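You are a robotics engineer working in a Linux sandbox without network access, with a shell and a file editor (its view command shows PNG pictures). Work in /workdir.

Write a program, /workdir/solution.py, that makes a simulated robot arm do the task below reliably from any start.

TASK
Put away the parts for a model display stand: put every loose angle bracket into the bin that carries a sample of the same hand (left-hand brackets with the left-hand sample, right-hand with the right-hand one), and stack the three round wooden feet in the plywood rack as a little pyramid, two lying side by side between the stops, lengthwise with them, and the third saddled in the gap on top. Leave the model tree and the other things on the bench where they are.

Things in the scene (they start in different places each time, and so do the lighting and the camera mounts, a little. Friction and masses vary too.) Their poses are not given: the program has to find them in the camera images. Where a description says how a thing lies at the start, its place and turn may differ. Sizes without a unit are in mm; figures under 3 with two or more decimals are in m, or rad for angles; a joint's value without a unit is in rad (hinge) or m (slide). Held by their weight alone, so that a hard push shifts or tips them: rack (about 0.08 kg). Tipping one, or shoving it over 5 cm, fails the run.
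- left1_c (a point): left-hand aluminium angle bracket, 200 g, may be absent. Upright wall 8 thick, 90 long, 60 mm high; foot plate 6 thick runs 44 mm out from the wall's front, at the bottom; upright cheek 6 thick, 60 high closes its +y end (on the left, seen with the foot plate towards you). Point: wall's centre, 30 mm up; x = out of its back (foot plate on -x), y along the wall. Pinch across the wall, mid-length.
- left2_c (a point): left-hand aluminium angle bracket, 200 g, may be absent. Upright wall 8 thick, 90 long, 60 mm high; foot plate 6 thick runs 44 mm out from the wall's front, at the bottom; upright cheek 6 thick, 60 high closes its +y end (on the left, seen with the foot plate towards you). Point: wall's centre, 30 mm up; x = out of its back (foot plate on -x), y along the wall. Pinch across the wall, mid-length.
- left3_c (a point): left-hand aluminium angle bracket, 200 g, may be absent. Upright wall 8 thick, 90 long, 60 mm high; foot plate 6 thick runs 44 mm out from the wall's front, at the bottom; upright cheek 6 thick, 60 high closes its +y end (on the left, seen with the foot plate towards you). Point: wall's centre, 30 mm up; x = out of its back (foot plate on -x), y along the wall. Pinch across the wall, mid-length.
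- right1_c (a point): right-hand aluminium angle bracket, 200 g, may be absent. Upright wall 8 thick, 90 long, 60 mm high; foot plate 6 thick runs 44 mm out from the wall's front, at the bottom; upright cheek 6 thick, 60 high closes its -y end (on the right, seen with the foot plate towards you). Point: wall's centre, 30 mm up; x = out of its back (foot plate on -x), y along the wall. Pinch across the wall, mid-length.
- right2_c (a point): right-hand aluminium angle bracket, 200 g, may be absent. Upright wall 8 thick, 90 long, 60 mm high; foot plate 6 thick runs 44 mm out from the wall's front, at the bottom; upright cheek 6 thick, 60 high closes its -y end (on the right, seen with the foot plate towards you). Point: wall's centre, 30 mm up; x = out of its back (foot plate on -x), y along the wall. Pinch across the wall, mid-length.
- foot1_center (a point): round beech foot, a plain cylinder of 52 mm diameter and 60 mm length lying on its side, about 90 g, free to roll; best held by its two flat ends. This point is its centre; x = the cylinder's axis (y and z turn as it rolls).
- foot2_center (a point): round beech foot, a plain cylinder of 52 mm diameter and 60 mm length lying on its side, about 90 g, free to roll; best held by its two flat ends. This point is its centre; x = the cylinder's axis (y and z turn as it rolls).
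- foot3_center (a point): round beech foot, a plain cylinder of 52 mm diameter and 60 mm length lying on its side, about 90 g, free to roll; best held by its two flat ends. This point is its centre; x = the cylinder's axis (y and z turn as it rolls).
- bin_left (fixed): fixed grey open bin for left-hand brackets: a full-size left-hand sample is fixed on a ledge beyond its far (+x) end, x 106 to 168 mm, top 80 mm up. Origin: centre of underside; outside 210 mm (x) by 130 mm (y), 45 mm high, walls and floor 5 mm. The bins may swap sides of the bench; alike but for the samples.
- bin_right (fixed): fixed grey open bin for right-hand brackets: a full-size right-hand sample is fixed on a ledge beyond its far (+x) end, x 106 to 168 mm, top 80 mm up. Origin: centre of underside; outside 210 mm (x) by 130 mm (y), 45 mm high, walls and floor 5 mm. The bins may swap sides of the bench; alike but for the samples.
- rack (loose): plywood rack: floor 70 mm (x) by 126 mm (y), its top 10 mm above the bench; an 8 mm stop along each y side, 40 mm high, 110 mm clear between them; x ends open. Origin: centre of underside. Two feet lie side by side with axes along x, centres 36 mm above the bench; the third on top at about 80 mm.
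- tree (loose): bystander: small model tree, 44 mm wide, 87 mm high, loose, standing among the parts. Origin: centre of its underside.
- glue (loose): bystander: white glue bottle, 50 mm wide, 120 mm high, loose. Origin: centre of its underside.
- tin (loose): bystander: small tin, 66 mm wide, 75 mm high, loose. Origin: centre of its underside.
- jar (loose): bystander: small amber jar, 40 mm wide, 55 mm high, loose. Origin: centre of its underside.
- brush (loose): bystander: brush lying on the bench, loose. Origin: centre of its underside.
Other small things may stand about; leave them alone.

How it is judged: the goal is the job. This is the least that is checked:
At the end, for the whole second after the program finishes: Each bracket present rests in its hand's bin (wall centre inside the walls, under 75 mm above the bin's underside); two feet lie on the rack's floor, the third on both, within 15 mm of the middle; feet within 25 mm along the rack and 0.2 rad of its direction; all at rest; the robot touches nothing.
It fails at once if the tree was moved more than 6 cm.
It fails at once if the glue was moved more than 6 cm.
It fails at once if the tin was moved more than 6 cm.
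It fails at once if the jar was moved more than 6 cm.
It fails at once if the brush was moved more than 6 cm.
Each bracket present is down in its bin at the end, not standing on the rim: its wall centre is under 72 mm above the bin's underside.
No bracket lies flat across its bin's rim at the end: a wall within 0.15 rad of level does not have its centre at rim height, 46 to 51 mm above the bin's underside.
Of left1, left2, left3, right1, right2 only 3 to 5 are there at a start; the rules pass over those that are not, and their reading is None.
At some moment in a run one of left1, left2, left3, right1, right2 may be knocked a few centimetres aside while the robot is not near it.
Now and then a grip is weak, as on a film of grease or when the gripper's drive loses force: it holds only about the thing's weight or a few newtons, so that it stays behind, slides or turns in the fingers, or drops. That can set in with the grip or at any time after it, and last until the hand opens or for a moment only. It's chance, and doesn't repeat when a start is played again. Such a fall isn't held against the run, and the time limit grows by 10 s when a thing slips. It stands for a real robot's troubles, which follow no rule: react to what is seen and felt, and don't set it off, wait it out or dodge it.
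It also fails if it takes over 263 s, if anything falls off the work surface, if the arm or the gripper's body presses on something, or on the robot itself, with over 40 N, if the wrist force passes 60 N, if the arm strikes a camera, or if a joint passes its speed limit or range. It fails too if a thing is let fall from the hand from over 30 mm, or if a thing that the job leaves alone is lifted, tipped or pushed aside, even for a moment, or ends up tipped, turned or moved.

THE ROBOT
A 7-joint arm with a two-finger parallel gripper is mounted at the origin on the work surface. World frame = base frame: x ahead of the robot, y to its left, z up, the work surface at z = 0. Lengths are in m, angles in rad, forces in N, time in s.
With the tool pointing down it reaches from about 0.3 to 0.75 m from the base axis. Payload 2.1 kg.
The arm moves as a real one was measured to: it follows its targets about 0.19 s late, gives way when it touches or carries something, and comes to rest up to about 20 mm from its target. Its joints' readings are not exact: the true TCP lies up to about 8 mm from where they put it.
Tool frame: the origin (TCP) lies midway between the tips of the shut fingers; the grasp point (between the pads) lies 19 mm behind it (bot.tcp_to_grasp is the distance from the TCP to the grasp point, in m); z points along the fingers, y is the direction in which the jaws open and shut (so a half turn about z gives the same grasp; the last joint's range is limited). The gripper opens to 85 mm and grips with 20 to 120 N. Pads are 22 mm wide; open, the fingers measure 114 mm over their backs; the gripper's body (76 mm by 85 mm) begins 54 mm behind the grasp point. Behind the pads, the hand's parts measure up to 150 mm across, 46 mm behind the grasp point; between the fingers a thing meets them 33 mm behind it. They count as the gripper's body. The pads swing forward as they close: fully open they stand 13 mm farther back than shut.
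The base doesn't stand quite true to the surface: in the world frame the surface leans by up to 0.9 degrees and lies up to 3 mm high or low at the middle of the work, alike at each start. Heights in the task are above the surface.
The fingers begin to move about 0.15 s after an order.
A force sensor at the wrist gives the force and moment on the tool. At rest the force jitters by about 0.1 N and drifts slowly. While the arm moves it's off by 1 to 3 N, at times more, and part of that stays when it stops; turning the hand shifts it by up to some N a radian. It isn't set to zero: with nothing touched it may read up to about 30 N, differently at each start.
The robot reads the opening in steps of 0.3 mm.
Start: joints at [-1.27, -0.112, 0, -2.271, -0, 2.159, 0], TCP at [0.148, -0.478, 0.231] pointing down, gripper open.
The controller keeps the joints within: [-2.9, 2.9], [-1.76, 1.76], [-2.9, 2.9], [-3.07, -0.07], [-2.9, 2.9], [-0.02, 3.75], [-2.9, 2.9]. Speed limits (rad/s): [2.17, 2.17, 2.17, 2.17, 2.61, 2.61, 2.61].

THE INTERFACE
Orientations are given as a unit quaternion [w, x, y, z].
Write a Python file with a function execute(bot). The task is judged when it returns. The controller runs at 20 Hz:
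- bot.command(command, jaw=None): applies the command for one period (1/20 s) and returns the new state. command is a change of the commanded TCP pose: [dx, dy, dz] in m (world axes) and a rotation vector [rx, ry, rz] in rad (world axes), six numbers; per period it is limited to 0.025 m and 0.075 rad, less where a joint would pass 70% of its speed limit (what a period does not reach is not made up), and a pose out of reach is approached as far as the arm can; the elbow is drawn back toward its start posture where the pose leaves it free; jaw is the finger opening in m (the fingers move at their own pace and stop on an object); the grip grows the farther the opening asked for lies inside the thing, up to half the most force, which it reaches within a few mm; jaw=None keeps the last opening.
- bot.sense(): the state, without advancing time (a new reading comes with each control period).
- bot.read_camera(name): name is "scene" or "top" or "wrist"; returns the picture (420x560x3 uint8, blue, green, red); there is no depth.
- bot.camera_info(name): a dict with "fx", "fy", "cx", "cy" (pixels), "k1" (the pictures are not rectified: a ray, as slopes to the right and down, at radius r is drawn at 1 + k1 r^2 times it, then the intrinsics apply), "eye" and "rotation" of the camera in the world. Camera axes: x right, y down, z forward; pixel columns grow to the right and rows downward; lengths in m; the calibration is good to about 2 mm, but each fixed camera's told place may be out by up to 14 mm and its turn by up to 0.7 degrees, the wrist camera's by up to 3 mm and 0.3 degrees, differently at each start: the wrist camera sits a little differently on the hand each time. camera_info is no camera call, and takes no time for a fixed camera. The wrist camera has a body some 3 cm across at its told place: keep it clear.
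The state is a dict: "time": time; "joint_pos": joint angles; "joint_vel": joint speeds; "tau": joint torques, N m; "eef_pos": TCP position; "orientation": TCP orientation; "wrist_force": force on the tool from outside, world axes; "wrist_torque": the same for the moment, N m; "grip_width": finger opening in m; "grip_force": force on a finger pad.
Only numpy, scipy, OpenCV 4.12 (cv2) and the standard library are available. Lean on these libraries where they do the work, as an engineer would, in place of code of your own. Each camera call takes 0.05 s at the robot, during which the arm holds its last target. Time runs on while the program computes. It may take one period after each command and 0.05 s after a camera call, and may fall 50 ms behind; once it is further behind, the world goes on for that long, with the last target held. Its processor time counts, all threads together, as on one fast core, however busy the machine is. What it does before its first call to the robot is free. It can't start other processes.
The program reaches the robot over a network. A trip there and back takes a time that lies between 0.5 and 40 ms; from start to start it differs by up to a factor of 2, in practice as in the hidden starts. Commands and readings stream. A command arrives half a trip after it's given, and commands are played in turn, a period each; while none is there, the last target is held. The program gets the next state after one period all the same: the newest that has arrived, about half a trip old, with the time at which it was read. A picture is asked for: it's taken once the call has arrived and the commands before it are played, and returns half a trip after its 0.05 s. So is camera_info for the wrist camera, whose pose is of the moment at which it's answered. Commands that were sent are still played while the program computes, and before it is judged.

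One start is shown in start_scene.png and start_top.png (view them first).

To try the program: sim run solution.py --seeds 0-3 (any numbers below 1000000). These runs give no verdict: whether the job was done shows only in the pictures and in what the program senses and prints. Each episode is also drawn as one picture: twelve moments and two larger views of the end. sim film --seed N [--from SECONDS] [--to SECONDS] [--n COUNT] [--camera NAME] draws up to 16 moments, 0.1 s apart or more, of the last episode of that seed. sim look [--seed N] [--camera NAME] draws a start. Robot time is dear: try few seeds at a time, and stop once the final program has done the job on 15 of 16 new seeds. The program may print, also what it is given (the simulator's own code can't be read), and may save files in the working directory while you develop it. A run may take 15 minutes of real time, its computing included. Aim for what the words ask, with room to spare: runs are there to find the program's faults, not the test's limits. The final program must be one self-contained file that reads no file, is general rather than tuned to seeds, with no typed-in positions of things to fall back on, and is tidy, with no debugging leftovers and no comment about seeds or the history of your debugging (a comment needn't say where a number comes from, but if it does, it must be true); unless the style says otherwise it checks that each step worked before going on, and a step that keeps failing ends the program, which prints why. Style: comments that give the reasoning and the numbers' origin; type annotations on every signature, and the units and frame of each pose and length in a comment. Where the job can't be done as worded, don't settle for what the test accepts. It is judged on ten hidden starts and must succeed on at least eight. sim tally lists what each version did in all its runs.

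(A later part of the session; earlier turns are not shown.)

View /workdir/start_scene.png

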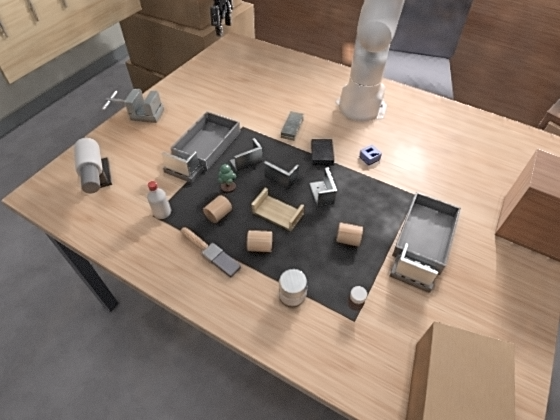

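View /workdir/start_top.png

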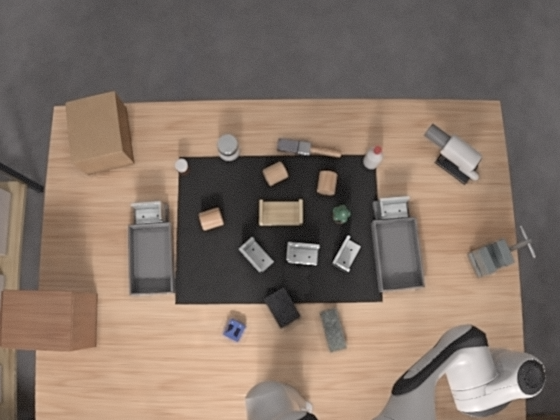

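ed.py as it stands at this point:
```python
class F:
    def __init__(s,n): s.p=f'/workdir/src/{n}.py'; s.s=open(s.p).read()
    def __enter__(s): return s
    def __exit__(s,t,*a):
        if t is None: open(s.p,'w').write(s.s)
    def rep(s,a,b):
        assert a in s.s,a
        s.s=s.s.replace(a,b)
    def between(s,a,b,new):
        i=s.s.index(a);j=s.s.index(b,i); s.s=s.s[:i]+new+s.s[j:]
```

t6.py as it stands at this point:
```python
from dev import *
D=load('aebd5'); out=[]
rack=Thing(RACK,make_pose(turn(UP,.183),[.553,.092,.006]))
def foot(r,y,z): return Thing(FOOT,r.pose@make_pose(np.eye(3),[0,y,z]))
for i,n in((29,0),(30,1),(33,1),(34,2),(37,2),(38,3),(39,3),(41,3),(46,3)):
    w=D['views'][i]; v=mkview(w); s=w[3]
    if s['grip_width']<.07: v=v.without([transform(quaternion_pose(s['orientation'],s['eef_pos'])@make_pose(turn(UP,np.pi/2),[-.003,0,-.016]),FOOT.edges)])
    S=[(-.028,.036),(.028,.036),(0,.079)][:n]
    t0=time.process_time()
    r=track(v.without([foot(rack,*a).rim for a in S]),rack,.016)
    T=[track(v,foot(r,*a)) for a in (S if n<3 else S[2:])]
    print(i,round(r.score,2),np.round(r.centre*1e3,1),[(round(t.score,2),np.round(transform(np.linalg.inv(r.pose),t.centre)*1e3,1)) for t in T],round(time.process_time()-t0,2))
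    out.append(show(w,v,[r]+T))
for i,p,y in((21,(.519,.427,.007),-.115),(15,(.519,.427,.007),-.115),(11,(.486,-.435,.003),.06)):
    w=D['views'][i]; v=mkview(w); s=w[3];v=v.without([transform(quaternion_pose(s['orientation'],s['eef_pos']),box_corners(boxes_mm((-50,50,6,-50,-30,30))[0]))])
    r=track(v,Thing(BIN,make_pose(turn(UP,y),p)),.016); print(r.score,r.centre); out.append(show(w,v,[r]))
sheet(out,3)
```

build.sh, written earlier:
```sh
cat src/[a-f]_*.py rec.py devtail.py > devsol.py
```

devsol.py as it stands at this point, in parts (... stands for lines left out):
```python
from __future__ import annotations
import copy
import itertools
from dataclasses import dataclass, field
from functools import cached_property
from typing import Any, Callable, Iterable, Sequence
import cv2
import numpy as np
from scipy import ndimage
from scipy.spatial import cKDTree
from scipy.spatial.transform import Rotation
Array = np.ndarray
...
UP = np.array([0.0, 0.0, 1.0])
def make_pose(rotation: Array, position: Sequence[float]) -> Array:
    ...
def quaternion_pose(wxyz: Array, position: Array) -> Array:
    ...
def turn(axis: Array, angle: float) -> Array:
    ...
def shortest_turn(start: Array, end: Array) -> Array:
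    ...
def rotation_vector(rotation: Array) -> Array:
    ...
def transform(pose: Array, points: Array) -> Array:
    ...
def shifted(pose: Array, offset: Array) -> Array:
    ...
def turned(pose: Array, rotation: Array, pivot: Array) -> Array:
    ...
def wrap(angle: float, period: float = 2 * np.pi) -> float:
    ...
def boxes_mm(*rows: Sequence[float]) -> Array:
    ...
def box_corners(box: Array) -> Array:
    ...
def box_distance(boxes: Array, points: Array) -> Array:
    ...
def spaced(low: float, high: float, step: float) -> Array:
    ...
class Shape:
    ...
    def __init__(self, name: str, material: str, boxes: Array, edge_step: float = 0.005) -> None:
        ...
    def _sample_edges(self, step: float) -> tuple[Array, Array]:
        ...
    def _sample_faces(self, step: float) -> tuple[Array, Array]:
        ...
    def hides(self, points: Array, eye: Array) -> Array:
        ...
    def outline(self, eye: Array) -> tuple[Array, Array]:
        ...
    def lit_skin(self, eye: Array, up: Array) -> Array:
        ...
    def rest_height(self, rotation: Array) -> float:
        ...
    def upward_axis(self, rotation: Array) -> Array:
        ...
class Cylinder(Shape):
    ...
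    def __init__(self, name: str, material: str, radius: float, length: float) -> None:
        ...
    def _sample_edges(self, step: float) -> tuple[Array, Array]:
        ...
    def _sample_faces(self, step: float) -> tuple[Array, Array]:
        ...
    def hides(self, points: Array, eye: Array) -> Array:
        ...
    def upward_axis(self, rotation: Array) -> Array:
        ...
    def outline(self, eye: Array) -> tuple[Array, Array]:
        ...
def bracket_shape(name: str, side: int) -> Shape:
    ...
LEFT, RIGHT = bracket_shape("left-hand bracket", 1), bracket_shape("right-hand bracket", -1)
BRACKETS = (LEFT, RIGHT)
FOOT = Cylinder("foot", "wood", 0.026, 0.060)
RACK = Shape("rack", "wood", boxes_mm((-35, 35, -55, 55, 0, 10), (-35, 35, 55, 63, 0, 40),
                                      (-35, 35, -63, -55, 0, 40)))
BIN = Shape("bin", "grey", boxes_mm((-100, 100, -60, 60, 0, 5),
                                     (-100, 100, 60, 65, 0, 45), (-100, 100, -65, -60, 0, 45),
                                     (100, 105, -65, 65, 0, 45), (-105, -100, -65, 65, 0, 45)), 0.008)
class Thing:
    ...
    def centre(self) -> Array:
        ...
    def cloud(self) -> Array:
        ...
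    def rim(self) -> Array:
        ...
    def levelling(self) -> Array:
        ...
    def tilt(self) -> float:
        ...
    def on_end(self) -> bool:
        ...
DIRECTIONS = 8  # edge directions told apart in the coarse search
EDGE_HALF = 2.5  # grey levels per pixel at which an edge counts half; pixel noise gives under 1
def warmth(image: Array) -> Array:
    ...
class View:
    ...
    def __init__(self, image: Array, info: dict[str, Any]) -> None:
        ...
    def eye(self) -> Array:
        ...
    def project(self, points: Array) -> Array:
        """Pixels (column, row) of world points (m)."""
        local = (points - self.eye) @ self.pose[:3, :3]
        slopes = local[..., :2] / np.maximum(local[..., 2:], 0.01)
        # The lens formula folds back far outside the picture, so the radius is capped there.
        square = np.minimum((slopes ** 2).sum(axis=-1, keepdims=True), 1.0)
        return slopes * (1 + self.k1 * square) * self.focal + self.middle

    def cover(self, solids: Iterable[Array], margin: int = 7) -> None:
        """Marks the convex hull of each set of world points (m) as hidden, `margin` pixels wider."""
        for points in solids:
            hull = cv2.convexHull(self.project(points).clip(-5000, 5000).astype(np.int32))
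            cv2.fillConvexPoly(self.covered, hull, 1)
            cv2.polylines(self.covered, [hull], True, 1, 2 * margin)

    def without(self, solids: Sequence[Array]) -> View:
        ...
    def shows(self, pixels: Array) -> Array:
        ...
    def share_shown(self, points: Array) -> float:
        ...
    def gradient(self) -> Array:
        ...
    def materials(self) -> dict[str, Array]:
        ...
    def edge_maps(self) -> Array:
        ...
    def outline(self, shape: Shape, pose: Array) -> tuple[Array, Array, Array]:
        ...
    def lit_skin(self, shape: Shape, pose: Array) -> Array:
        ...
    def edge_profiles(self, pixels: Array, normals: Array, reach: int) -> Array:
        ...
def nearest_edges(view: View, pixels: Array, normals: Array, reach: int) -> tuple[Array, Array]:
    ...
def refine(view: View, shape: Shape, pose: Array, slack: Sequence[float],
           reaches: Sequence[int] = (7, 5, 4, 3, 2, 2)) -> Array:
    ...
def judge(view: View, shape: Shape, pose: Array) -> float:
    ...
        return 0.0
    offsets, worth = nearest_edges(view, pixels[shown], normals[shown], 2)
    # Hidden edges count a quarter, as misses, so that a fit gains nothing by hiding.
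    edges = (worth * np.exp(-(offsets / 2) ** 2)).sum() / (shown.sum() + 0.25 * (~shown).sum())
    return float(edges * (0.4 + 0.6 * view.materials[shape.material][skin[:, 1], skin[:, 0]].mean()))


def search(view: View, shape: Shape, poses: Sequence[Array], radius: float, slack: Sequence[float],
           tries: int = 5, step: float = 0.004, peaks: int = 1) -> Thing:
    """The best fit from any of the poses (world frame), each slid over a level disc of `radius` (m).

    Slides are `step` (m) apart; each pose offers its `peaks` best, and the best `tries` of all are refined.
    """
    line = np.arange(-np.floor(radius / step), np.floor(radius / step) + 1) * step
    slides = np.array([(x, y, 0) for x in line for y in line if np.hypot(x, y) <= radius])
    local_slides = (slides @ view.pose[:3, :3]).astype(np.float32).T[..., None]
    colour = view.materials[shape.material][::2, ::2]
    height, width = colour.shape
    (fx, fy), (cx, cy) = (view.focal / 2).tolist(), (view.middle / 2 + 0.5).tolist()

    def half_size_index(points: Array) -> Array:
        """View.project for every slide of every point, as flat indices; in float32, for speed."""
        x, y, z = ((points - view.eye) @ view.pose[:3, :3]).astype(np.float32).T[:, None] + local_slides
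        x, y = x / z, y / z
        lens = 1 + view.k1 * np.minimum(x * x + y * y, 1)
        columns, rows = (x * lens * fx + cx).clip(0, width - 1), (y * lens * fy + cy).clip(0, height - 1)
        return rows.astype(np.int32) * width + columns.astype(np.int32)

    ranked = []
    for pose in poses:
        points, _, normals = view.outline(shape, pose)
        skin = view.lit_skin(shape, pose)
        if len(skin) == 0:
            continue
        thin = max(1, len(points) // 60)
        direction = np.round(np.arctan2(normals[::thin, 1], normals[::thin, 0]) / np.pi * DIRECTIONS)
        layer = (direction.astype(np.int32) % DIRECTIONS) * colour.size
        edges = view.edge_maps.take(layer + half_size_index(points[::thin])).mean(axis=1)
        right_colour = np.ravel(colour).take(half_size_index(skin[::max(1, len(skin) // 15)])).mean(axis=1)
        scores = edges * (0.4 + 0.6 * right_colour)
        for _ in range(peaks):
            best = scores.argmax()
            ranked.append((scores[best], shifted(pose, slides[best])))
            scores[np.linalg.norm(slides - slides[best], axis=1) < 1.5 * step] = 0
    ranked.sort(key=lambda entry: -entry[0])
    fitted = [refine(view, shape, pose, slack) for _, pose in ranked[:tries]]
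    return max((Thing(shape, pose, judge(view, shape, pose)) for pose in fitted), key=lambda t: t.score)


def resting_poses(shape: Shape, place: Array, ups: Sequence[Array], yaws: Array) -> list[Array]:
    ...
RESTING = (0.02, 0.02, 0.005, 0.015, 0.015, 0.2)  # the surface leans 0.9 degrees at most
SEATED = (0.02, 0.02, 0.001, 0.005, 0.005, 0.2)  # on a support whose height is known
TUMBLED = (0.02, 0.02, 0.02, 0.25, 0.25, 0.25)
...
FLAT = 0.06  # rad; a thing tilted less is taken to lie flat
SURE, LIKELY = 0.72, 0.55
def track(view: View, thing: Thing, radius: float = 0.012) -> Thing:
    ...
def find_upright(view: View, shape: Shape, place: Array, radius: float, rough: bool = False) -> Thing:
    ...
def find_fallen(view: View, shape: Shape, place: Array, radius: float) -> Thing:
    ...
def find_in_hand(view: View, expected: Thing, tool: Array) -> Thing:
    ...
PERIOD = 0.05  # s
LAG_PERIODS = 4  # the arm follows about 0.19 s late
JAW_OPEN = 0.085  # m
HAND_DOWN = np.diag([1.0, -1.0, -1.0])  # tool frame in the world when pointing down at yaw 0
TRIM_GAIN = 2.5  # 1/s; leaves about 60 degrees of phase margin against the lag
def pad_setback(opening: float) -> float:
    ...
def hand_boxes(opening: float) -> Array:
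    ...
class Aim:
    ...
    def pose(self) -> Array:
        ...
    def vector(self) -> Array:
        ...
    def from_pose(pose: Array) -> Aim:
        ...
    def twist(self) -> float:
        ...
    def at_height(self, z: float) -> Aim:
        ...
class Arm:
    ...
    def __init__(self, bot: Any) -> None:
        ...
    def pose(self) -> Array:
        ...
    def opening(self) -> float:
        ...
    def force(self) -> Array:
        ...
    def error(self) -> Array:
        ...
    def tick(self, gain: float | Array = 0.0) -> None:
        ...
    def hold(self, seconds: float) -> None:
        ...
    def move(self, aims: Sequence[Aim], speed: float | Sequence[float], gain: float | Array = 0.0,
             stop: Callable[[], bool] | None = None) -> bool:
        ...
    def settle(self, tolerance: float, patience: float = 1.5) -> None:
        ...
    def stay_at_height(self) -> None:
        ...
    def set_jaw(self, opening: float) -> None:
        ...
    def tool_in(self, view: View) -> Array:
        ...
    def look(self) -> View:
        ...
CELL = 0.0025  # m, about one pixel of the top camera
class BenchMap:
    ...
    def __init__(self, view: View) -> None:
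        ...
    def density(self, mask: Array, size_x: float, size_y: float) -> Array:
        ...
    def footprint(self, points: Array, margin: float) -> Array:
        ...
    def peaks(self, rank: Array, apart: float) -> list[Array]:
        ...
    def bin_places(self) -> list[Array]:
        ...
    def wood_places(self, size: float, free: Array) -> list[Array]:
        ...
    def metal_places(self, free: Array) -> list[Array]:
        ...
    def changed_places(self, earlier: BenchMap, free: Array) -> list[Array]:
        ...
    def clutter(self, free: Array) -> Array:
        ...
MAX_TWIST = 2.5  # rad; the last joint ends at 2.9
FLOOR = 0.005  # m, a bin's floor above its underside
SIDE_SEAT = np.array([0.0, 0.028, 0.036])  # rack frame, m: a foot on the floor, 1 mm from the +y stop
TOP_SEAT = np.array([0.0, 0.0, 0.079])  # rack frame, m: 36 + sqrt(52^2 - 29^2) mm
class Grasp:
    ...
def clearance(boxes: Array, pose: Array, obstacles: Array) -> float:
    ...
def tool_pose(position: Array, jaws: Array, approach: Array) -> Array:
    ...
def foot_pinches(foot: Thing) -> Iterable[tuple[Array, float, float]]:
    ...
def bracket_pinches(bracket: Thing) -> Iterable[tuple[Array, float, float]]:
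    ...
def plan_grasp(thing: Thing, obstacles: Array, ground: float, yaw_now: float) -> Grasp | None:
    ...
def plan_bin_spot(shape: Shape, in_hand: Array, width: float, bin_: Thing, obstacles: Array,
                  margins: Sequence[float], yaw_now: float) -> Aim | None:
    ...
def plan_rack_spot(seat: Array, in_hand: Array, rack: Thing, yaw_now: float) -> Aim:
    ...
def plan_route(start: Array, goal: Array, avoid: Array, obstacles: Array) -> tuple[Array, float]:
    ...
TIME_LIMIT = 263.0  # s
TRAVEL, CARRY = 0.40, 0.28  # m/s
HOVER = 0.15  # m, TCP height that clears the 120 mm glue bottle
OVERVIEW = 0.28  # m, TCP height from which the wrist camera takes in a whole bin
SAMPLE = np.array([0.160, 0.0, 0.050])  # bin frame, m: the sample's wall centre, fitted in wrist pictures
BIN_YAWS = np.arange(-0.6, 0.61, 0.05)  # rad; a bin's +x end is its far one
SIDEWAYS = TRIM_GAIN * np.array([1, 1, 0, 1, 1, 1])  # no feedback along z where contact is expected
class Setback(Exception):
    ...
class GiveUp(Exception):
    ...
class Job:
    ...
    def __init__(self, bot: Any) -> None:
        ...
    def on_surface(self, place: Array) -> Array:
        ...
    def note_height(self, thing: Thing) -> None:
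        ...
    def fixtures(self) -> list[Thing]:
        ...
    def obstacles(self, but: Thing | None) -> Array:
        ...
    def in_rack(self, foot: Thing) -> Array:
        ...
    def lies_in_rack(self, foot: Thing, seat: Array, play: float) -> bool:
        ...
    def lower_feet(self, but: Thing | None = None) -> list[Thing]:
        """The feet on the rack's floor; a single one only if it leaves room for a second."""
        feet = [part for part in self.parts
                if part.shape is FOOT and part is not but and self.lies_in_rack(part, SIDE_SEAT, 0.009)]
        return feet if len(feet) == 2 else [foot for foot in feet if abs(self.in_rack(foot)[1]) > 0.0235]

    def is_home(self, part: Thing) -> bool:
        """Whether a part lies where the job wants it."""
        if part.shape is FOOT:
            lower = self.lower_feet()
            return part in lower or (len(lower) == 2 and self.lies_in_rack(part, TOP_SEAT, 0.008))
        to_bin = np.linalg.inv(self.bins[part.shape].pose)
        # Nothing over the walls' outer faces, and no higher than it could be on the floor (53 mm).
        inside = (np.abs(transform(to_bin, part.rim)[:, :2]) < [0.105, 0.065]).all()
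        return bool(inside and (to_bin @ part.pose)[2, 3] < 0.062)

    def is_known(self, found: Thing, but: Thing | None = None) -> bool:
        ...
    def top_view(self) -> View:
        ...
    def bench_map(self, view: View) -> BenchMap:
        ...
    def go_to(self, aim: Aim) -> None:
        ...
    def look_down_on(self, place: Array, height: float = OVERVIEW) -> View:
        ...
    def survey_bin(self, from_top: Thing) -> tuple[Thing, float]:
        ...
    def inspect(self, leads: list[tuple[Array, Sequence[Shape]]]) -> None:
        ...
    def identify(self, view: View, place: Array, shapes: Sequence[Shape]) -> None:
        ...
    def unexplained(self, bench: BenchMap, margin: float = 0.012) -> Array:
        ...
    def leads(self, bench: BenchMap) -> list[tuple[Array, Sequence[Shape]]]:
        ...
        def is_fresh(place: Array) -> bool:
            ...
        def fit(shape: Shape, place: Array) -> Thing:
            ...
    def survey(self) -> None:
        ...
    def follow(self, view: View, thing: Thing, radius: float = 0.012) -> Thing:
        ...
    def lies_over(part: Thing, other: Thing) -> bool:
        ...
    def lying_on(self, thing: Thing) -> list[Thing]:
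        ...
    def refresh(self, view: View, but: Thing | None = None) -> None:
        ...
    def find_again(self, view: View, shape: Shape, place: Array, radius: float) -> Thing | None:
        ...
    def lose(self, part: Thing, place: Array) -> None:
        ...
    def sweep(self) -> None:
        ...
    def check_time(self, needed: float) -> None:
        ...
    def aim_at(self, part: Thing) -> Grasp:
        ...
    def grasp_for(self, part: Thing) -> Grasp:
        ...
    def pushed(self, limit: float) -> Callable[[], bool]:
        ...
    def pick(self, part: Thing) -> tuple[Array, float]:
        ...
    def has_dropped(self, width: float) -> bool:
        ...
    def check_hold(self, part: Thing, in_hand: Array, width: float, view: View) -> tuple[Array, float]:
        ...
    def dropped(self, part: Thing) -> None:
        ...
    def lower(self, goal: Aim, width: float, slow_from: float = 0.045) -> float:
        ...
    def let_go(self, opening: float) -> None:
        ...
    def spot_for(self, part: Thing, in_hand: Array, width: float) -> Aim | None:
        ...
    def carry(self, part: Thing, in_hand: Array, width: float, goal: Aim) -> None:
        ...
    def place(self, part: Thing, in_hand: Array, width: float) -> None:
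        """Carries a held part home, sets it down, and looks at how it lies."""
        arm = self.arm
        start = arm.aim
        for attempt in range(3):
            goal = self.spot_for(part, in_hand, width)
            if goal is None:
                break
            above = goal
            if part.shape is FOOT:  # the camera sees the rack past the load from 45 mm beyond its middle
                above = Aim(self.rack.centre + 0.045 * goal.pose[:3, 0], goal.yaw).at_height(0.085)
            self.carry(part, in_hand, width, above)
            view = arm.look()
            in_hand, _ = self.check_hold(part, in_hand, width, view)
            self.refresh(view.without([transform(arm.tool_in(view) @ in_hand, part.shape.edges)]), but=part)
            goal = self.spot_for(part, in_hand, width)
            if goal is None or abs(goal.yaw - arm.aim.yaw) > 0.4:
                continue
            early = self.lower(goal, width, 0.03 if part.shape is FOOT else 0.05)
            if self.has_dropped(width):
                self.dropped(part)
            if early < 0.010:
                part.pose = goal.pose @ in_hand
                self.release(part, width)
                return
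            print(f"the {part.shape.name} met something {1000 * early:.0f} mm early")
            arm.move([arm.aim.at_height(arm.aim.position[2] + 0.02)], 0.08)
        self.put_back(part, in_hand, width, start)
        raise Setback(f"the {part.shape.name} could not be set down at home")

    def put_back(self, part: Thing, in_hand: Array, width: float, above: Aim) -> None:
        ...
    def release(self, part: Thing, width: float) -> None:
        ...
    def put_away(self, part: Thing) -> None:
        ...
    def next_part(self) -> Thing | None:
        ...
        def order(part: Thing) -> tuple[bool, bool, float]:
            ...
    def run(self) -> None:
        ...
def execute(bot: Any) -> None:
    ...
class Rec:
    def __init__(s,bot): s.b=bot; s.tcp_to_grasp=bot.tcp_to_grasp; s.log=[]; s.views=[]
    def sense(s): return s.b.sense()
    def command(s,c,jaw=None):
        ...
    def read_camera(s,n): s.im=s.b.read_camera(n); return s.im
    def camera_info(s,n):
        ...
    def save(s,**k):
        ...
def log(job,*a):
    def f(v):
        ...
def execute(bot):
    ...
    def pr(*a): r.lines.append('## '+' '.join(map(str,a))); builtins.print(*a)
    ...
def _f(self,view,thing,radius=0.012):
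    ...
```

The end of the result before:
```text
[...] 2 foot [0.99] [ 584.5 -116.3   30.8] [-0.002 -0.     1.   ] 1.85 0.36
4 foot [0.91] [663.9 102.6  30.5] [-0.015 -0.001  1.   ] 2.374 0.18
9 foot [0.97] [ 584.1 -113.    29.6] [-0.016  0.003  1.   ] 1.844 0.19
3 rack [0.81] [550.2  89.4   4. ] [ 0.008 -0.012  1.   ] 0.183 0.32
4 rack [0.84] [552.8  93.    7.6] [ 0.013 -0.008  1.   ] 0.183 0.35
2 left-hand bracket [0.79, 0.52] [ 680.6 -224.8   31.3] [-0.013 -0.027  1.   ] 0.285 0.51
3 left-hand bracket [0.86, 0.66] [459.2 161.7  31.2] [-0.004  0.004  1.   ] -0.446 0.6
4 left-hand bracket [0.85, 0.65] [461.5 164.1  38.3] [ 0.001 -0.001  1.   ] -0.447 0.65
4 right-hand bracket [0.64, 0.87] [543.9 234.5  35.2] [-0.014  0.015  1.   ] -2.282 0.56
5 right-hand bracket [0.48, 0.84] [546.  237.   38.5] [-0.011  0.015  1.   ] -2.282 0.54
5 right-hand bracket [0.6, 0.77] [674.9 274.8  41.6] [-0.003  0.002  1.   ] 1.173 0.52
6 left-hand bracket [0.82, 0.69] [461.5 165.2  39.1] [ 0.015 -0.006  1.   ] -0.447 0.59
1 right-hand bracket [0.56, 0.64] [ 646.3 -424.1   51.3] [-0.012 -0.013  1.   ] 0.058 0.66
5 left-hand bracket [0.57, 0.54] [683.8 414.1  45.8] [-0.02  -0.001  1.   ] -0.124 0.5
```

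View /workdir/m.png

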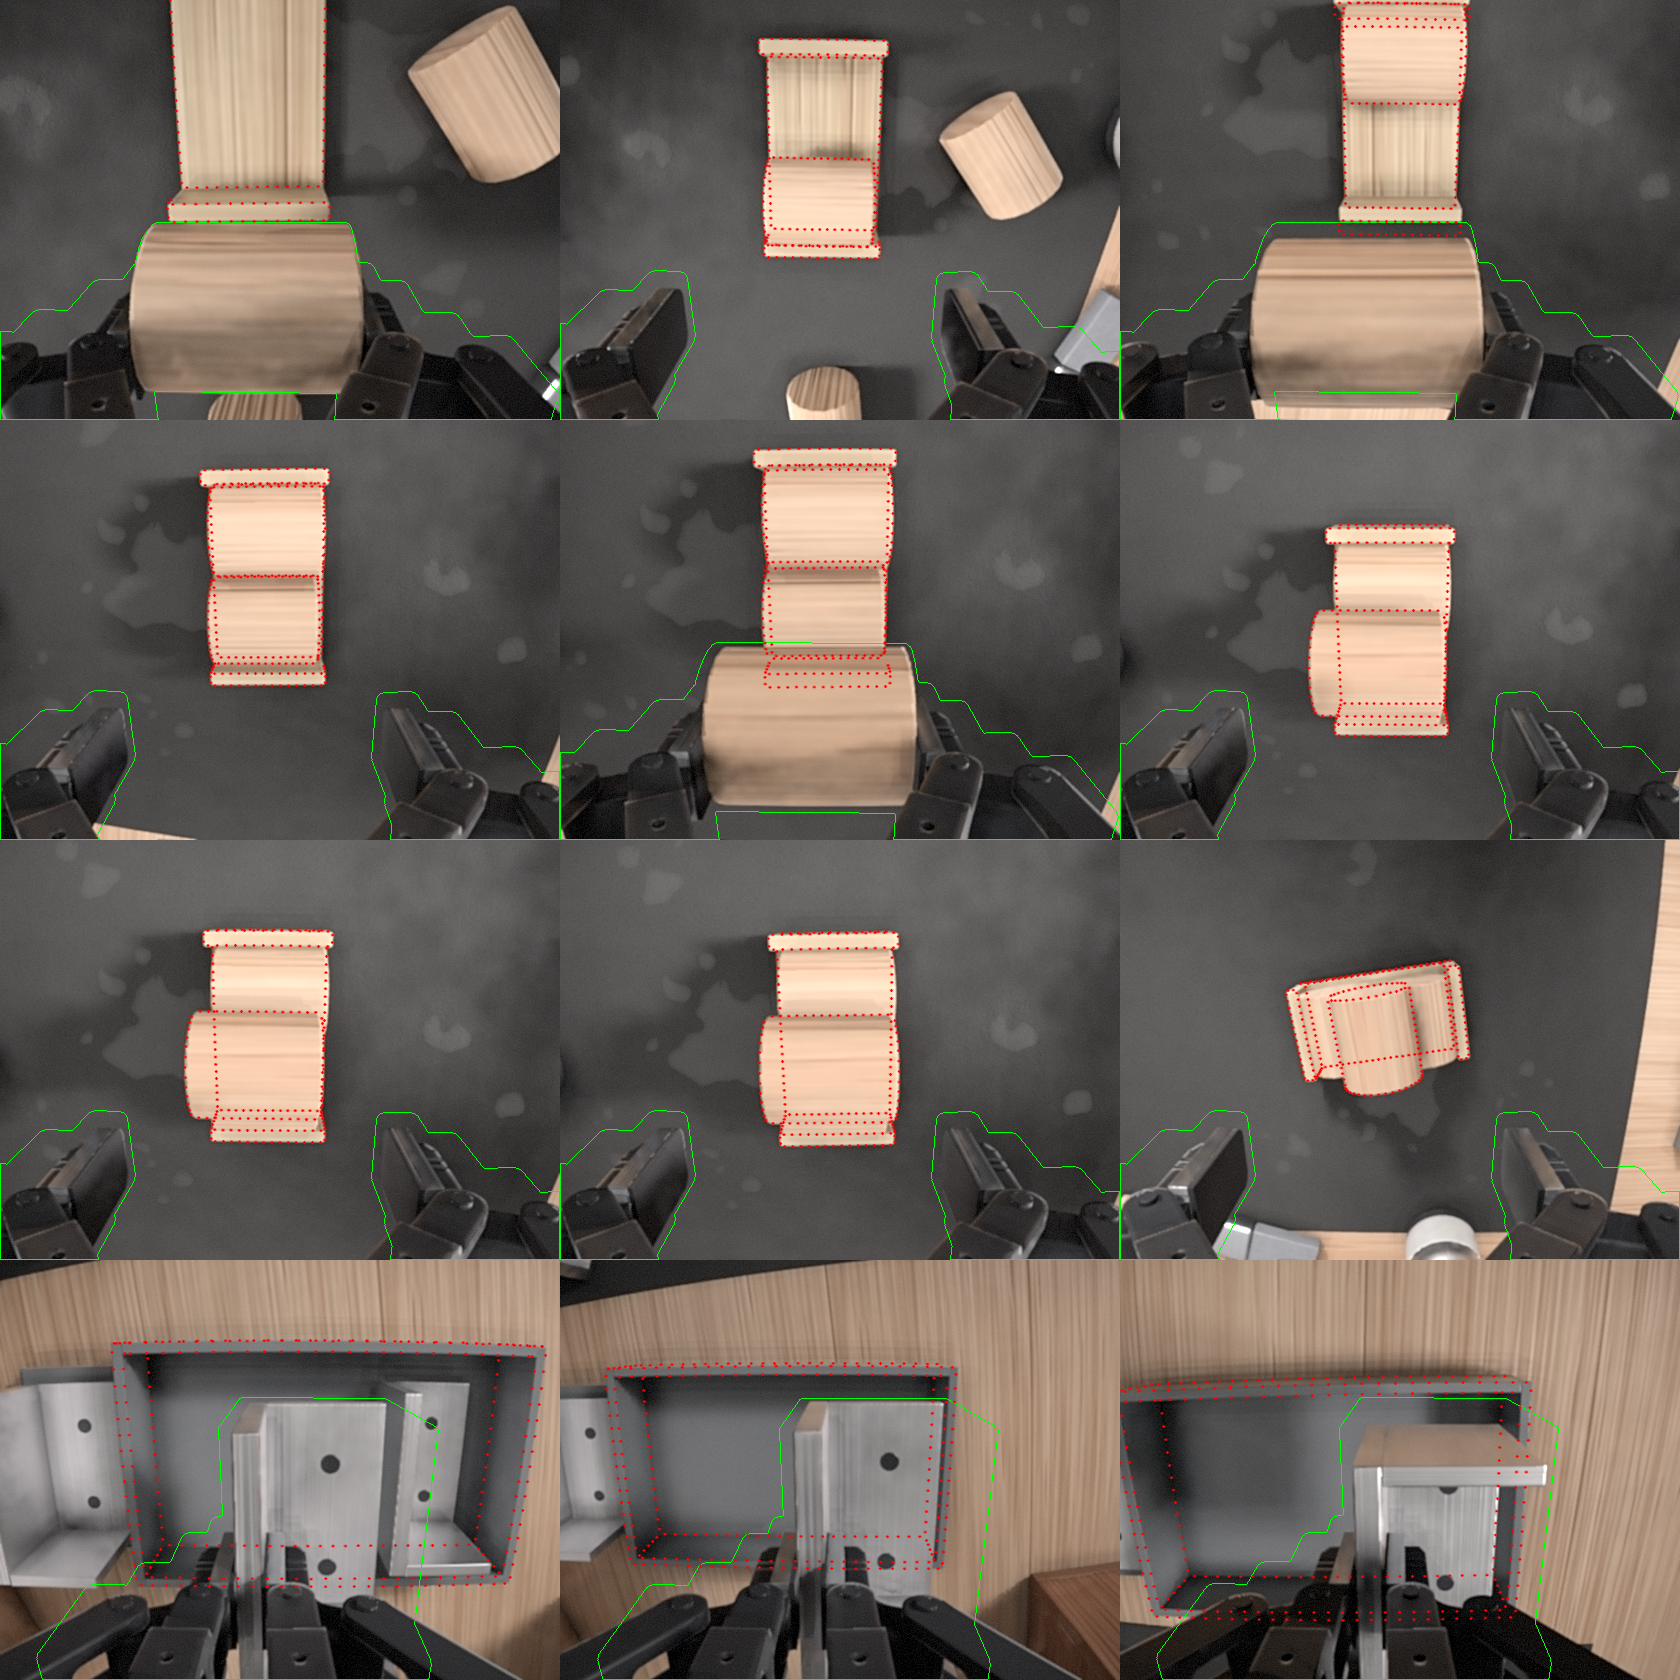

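```bash
cd /workdir; python - <<'E'
from ed import F
with F('b_vision') as f:
    f.rep('''def search(view''','''def spill(view: View, shape: Shape, pose: Array) -> float:
    """The share of the band just outside the silhouette that has the shape's own colour.

    It is high for a fit that has slid inward by one wall's thickness, which the edges alone may allow.
    """
    inside = np.zeros_like(view.covered)
    for points in [shape.edges] if shape is FOOT else map(box_corners, shape.boxes):
        cv2.fillConvexPoly(inside, view.hull(transform(pose, points)), 1)
    _, pixels, normals = view.outline(shape, pose)
    band = np.vstack([pixels + 4 * normals, pixels - 4 * normals])
    columns, rows = band[view.shows(band)].astype(int).T
    colour = view.materials[shape.material][rows, columns][inside[rows, columns] == 0]
    return float(colour.sum() / max(1, len(colour)))


def search(view''')
    f.rep("    return max((Thing(shape, pose, judge(view, shape, pose)) for pose in fitted), key=lambda t: t.score)",
'''    return max((Thing(shape, pose, judge(view, shape, pose)) for pose in fitted),
               key=lambda thing: thing.score * (1 - 0.4 * spill(view, shape, thing.pose)))''')
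    f.rep('''            hull = cv2.convexHull(self.project(points).clip(-5000, 5000).astype(np.int32))
''','''            hull = self.hull(points)
''')
    f.rep("    def cover(self",'''    def hull(self, points: Array) -> Array:
        """The convex outline, in whole pixels, of world points (m)."""
        return cv2.convexHull(self.project(points).clip(-5000, 5000).round().astype(np.int32))

    def cover(self''')
with F('f_task') as f:
    f.rep("the camera sees the rack past the load from 45 mm beyond its middle","from here the camera sees one whole stop past the load")
    f.rep("self.rack.centre + 0.045 * goal.pose[:3, 0], goal.yaw).at_height(0.085)","self.rack.centre + 0.022 * goal.pose[:3, 0], goal.yaw).at_height(0.075)")
    f.rep("SIDE_SEAT, 0.009)","SIDE_SEAT, 0.014)"); f.rep("> 0.0235]","> 0.0215]")
    f.rep("TOP_SEAT, 0.008)","TOP_SEAT, 0.010)")
E
sh build.sh; python t6.py;  sim run devsol.py --seeds 1-2
```

```text
29 0.7 [547.   94.7  25.9] [] 0.09
30 0.73 [549.   85.3  25.6] [(0.75, array([ -1. , -29. ,  35.9]))] 0.38
33 0.6 [549.2  96.7  26.4] [(0.78, array([ -1.4, -37.2,  35.9]))] 0.15
34 0.73 [551.2  82.4  26. ] [(0.89, array([ -1.5, -29.6,  35.5])), (0.78, array([ 0.8, 22.4, 36. ]))] 0.35
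37 0.6 [551.2  82.6  26. ] [(0.83, array([ -1.6, -29.5,  35.7])), (0.77, array([ 0.7, 22.3, 36. ]))] 0.19
38 0.63 [551.  82.  26.] [(0.81, array([ 3.6,  0.4, 78.9]))] 0.32
39 0.62 [551.5  82.2  26. ] [(0.72, array([ 3.7,  0.4, 79. ]))] 0.29
41 0.6 [551.1  82.   26. ] [(0.78, array([ 1.8,  0.5, 78.6]))] 0.3
46 0.66 [553.2  78.1  26.1] [(0.66, array([-1. ,  0.6, 78.5]))] 0.28
0.6367363162434752 [0.51418783 0.43543718 0.0303798 ]
0.48015130345501467 [0.51561637 0.43703378 0.03088841]
0.5415194848662237 [ 0.48358644 -0.42826971  0.0248189 ]
seed 1: ran (128.28 s, 6.66 s of it while the program computed)
  peaks (forces smoothed over 0.04 s; joint_speed as a share of its limit): {'wrist_N': 7.43, 'joint_speed': 0.62}
  printed:
    done: 4 brackets in their bins, the feet stacked
    saved 068e2
seed 2: ran (117.28 s, 5.08 s of it while the program computed)
  peaks (forces smoothed over 0.04 s; joint_speed as a share of its limit): {'wrist_N': 21.97, 'joint_speed': 0.7}
  printed:
    35 s: the left-hand bracket slid in the fingers
    the foot met something 21 mm early
    done: 3 brackets in their bins, the feet stacked
    saved e0139
seed 1 drawn, picture: /workdir/pics/film_6_1.png
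seed 2 drawn, picture: /workdir/pics/film_6_2.png
2 run
```

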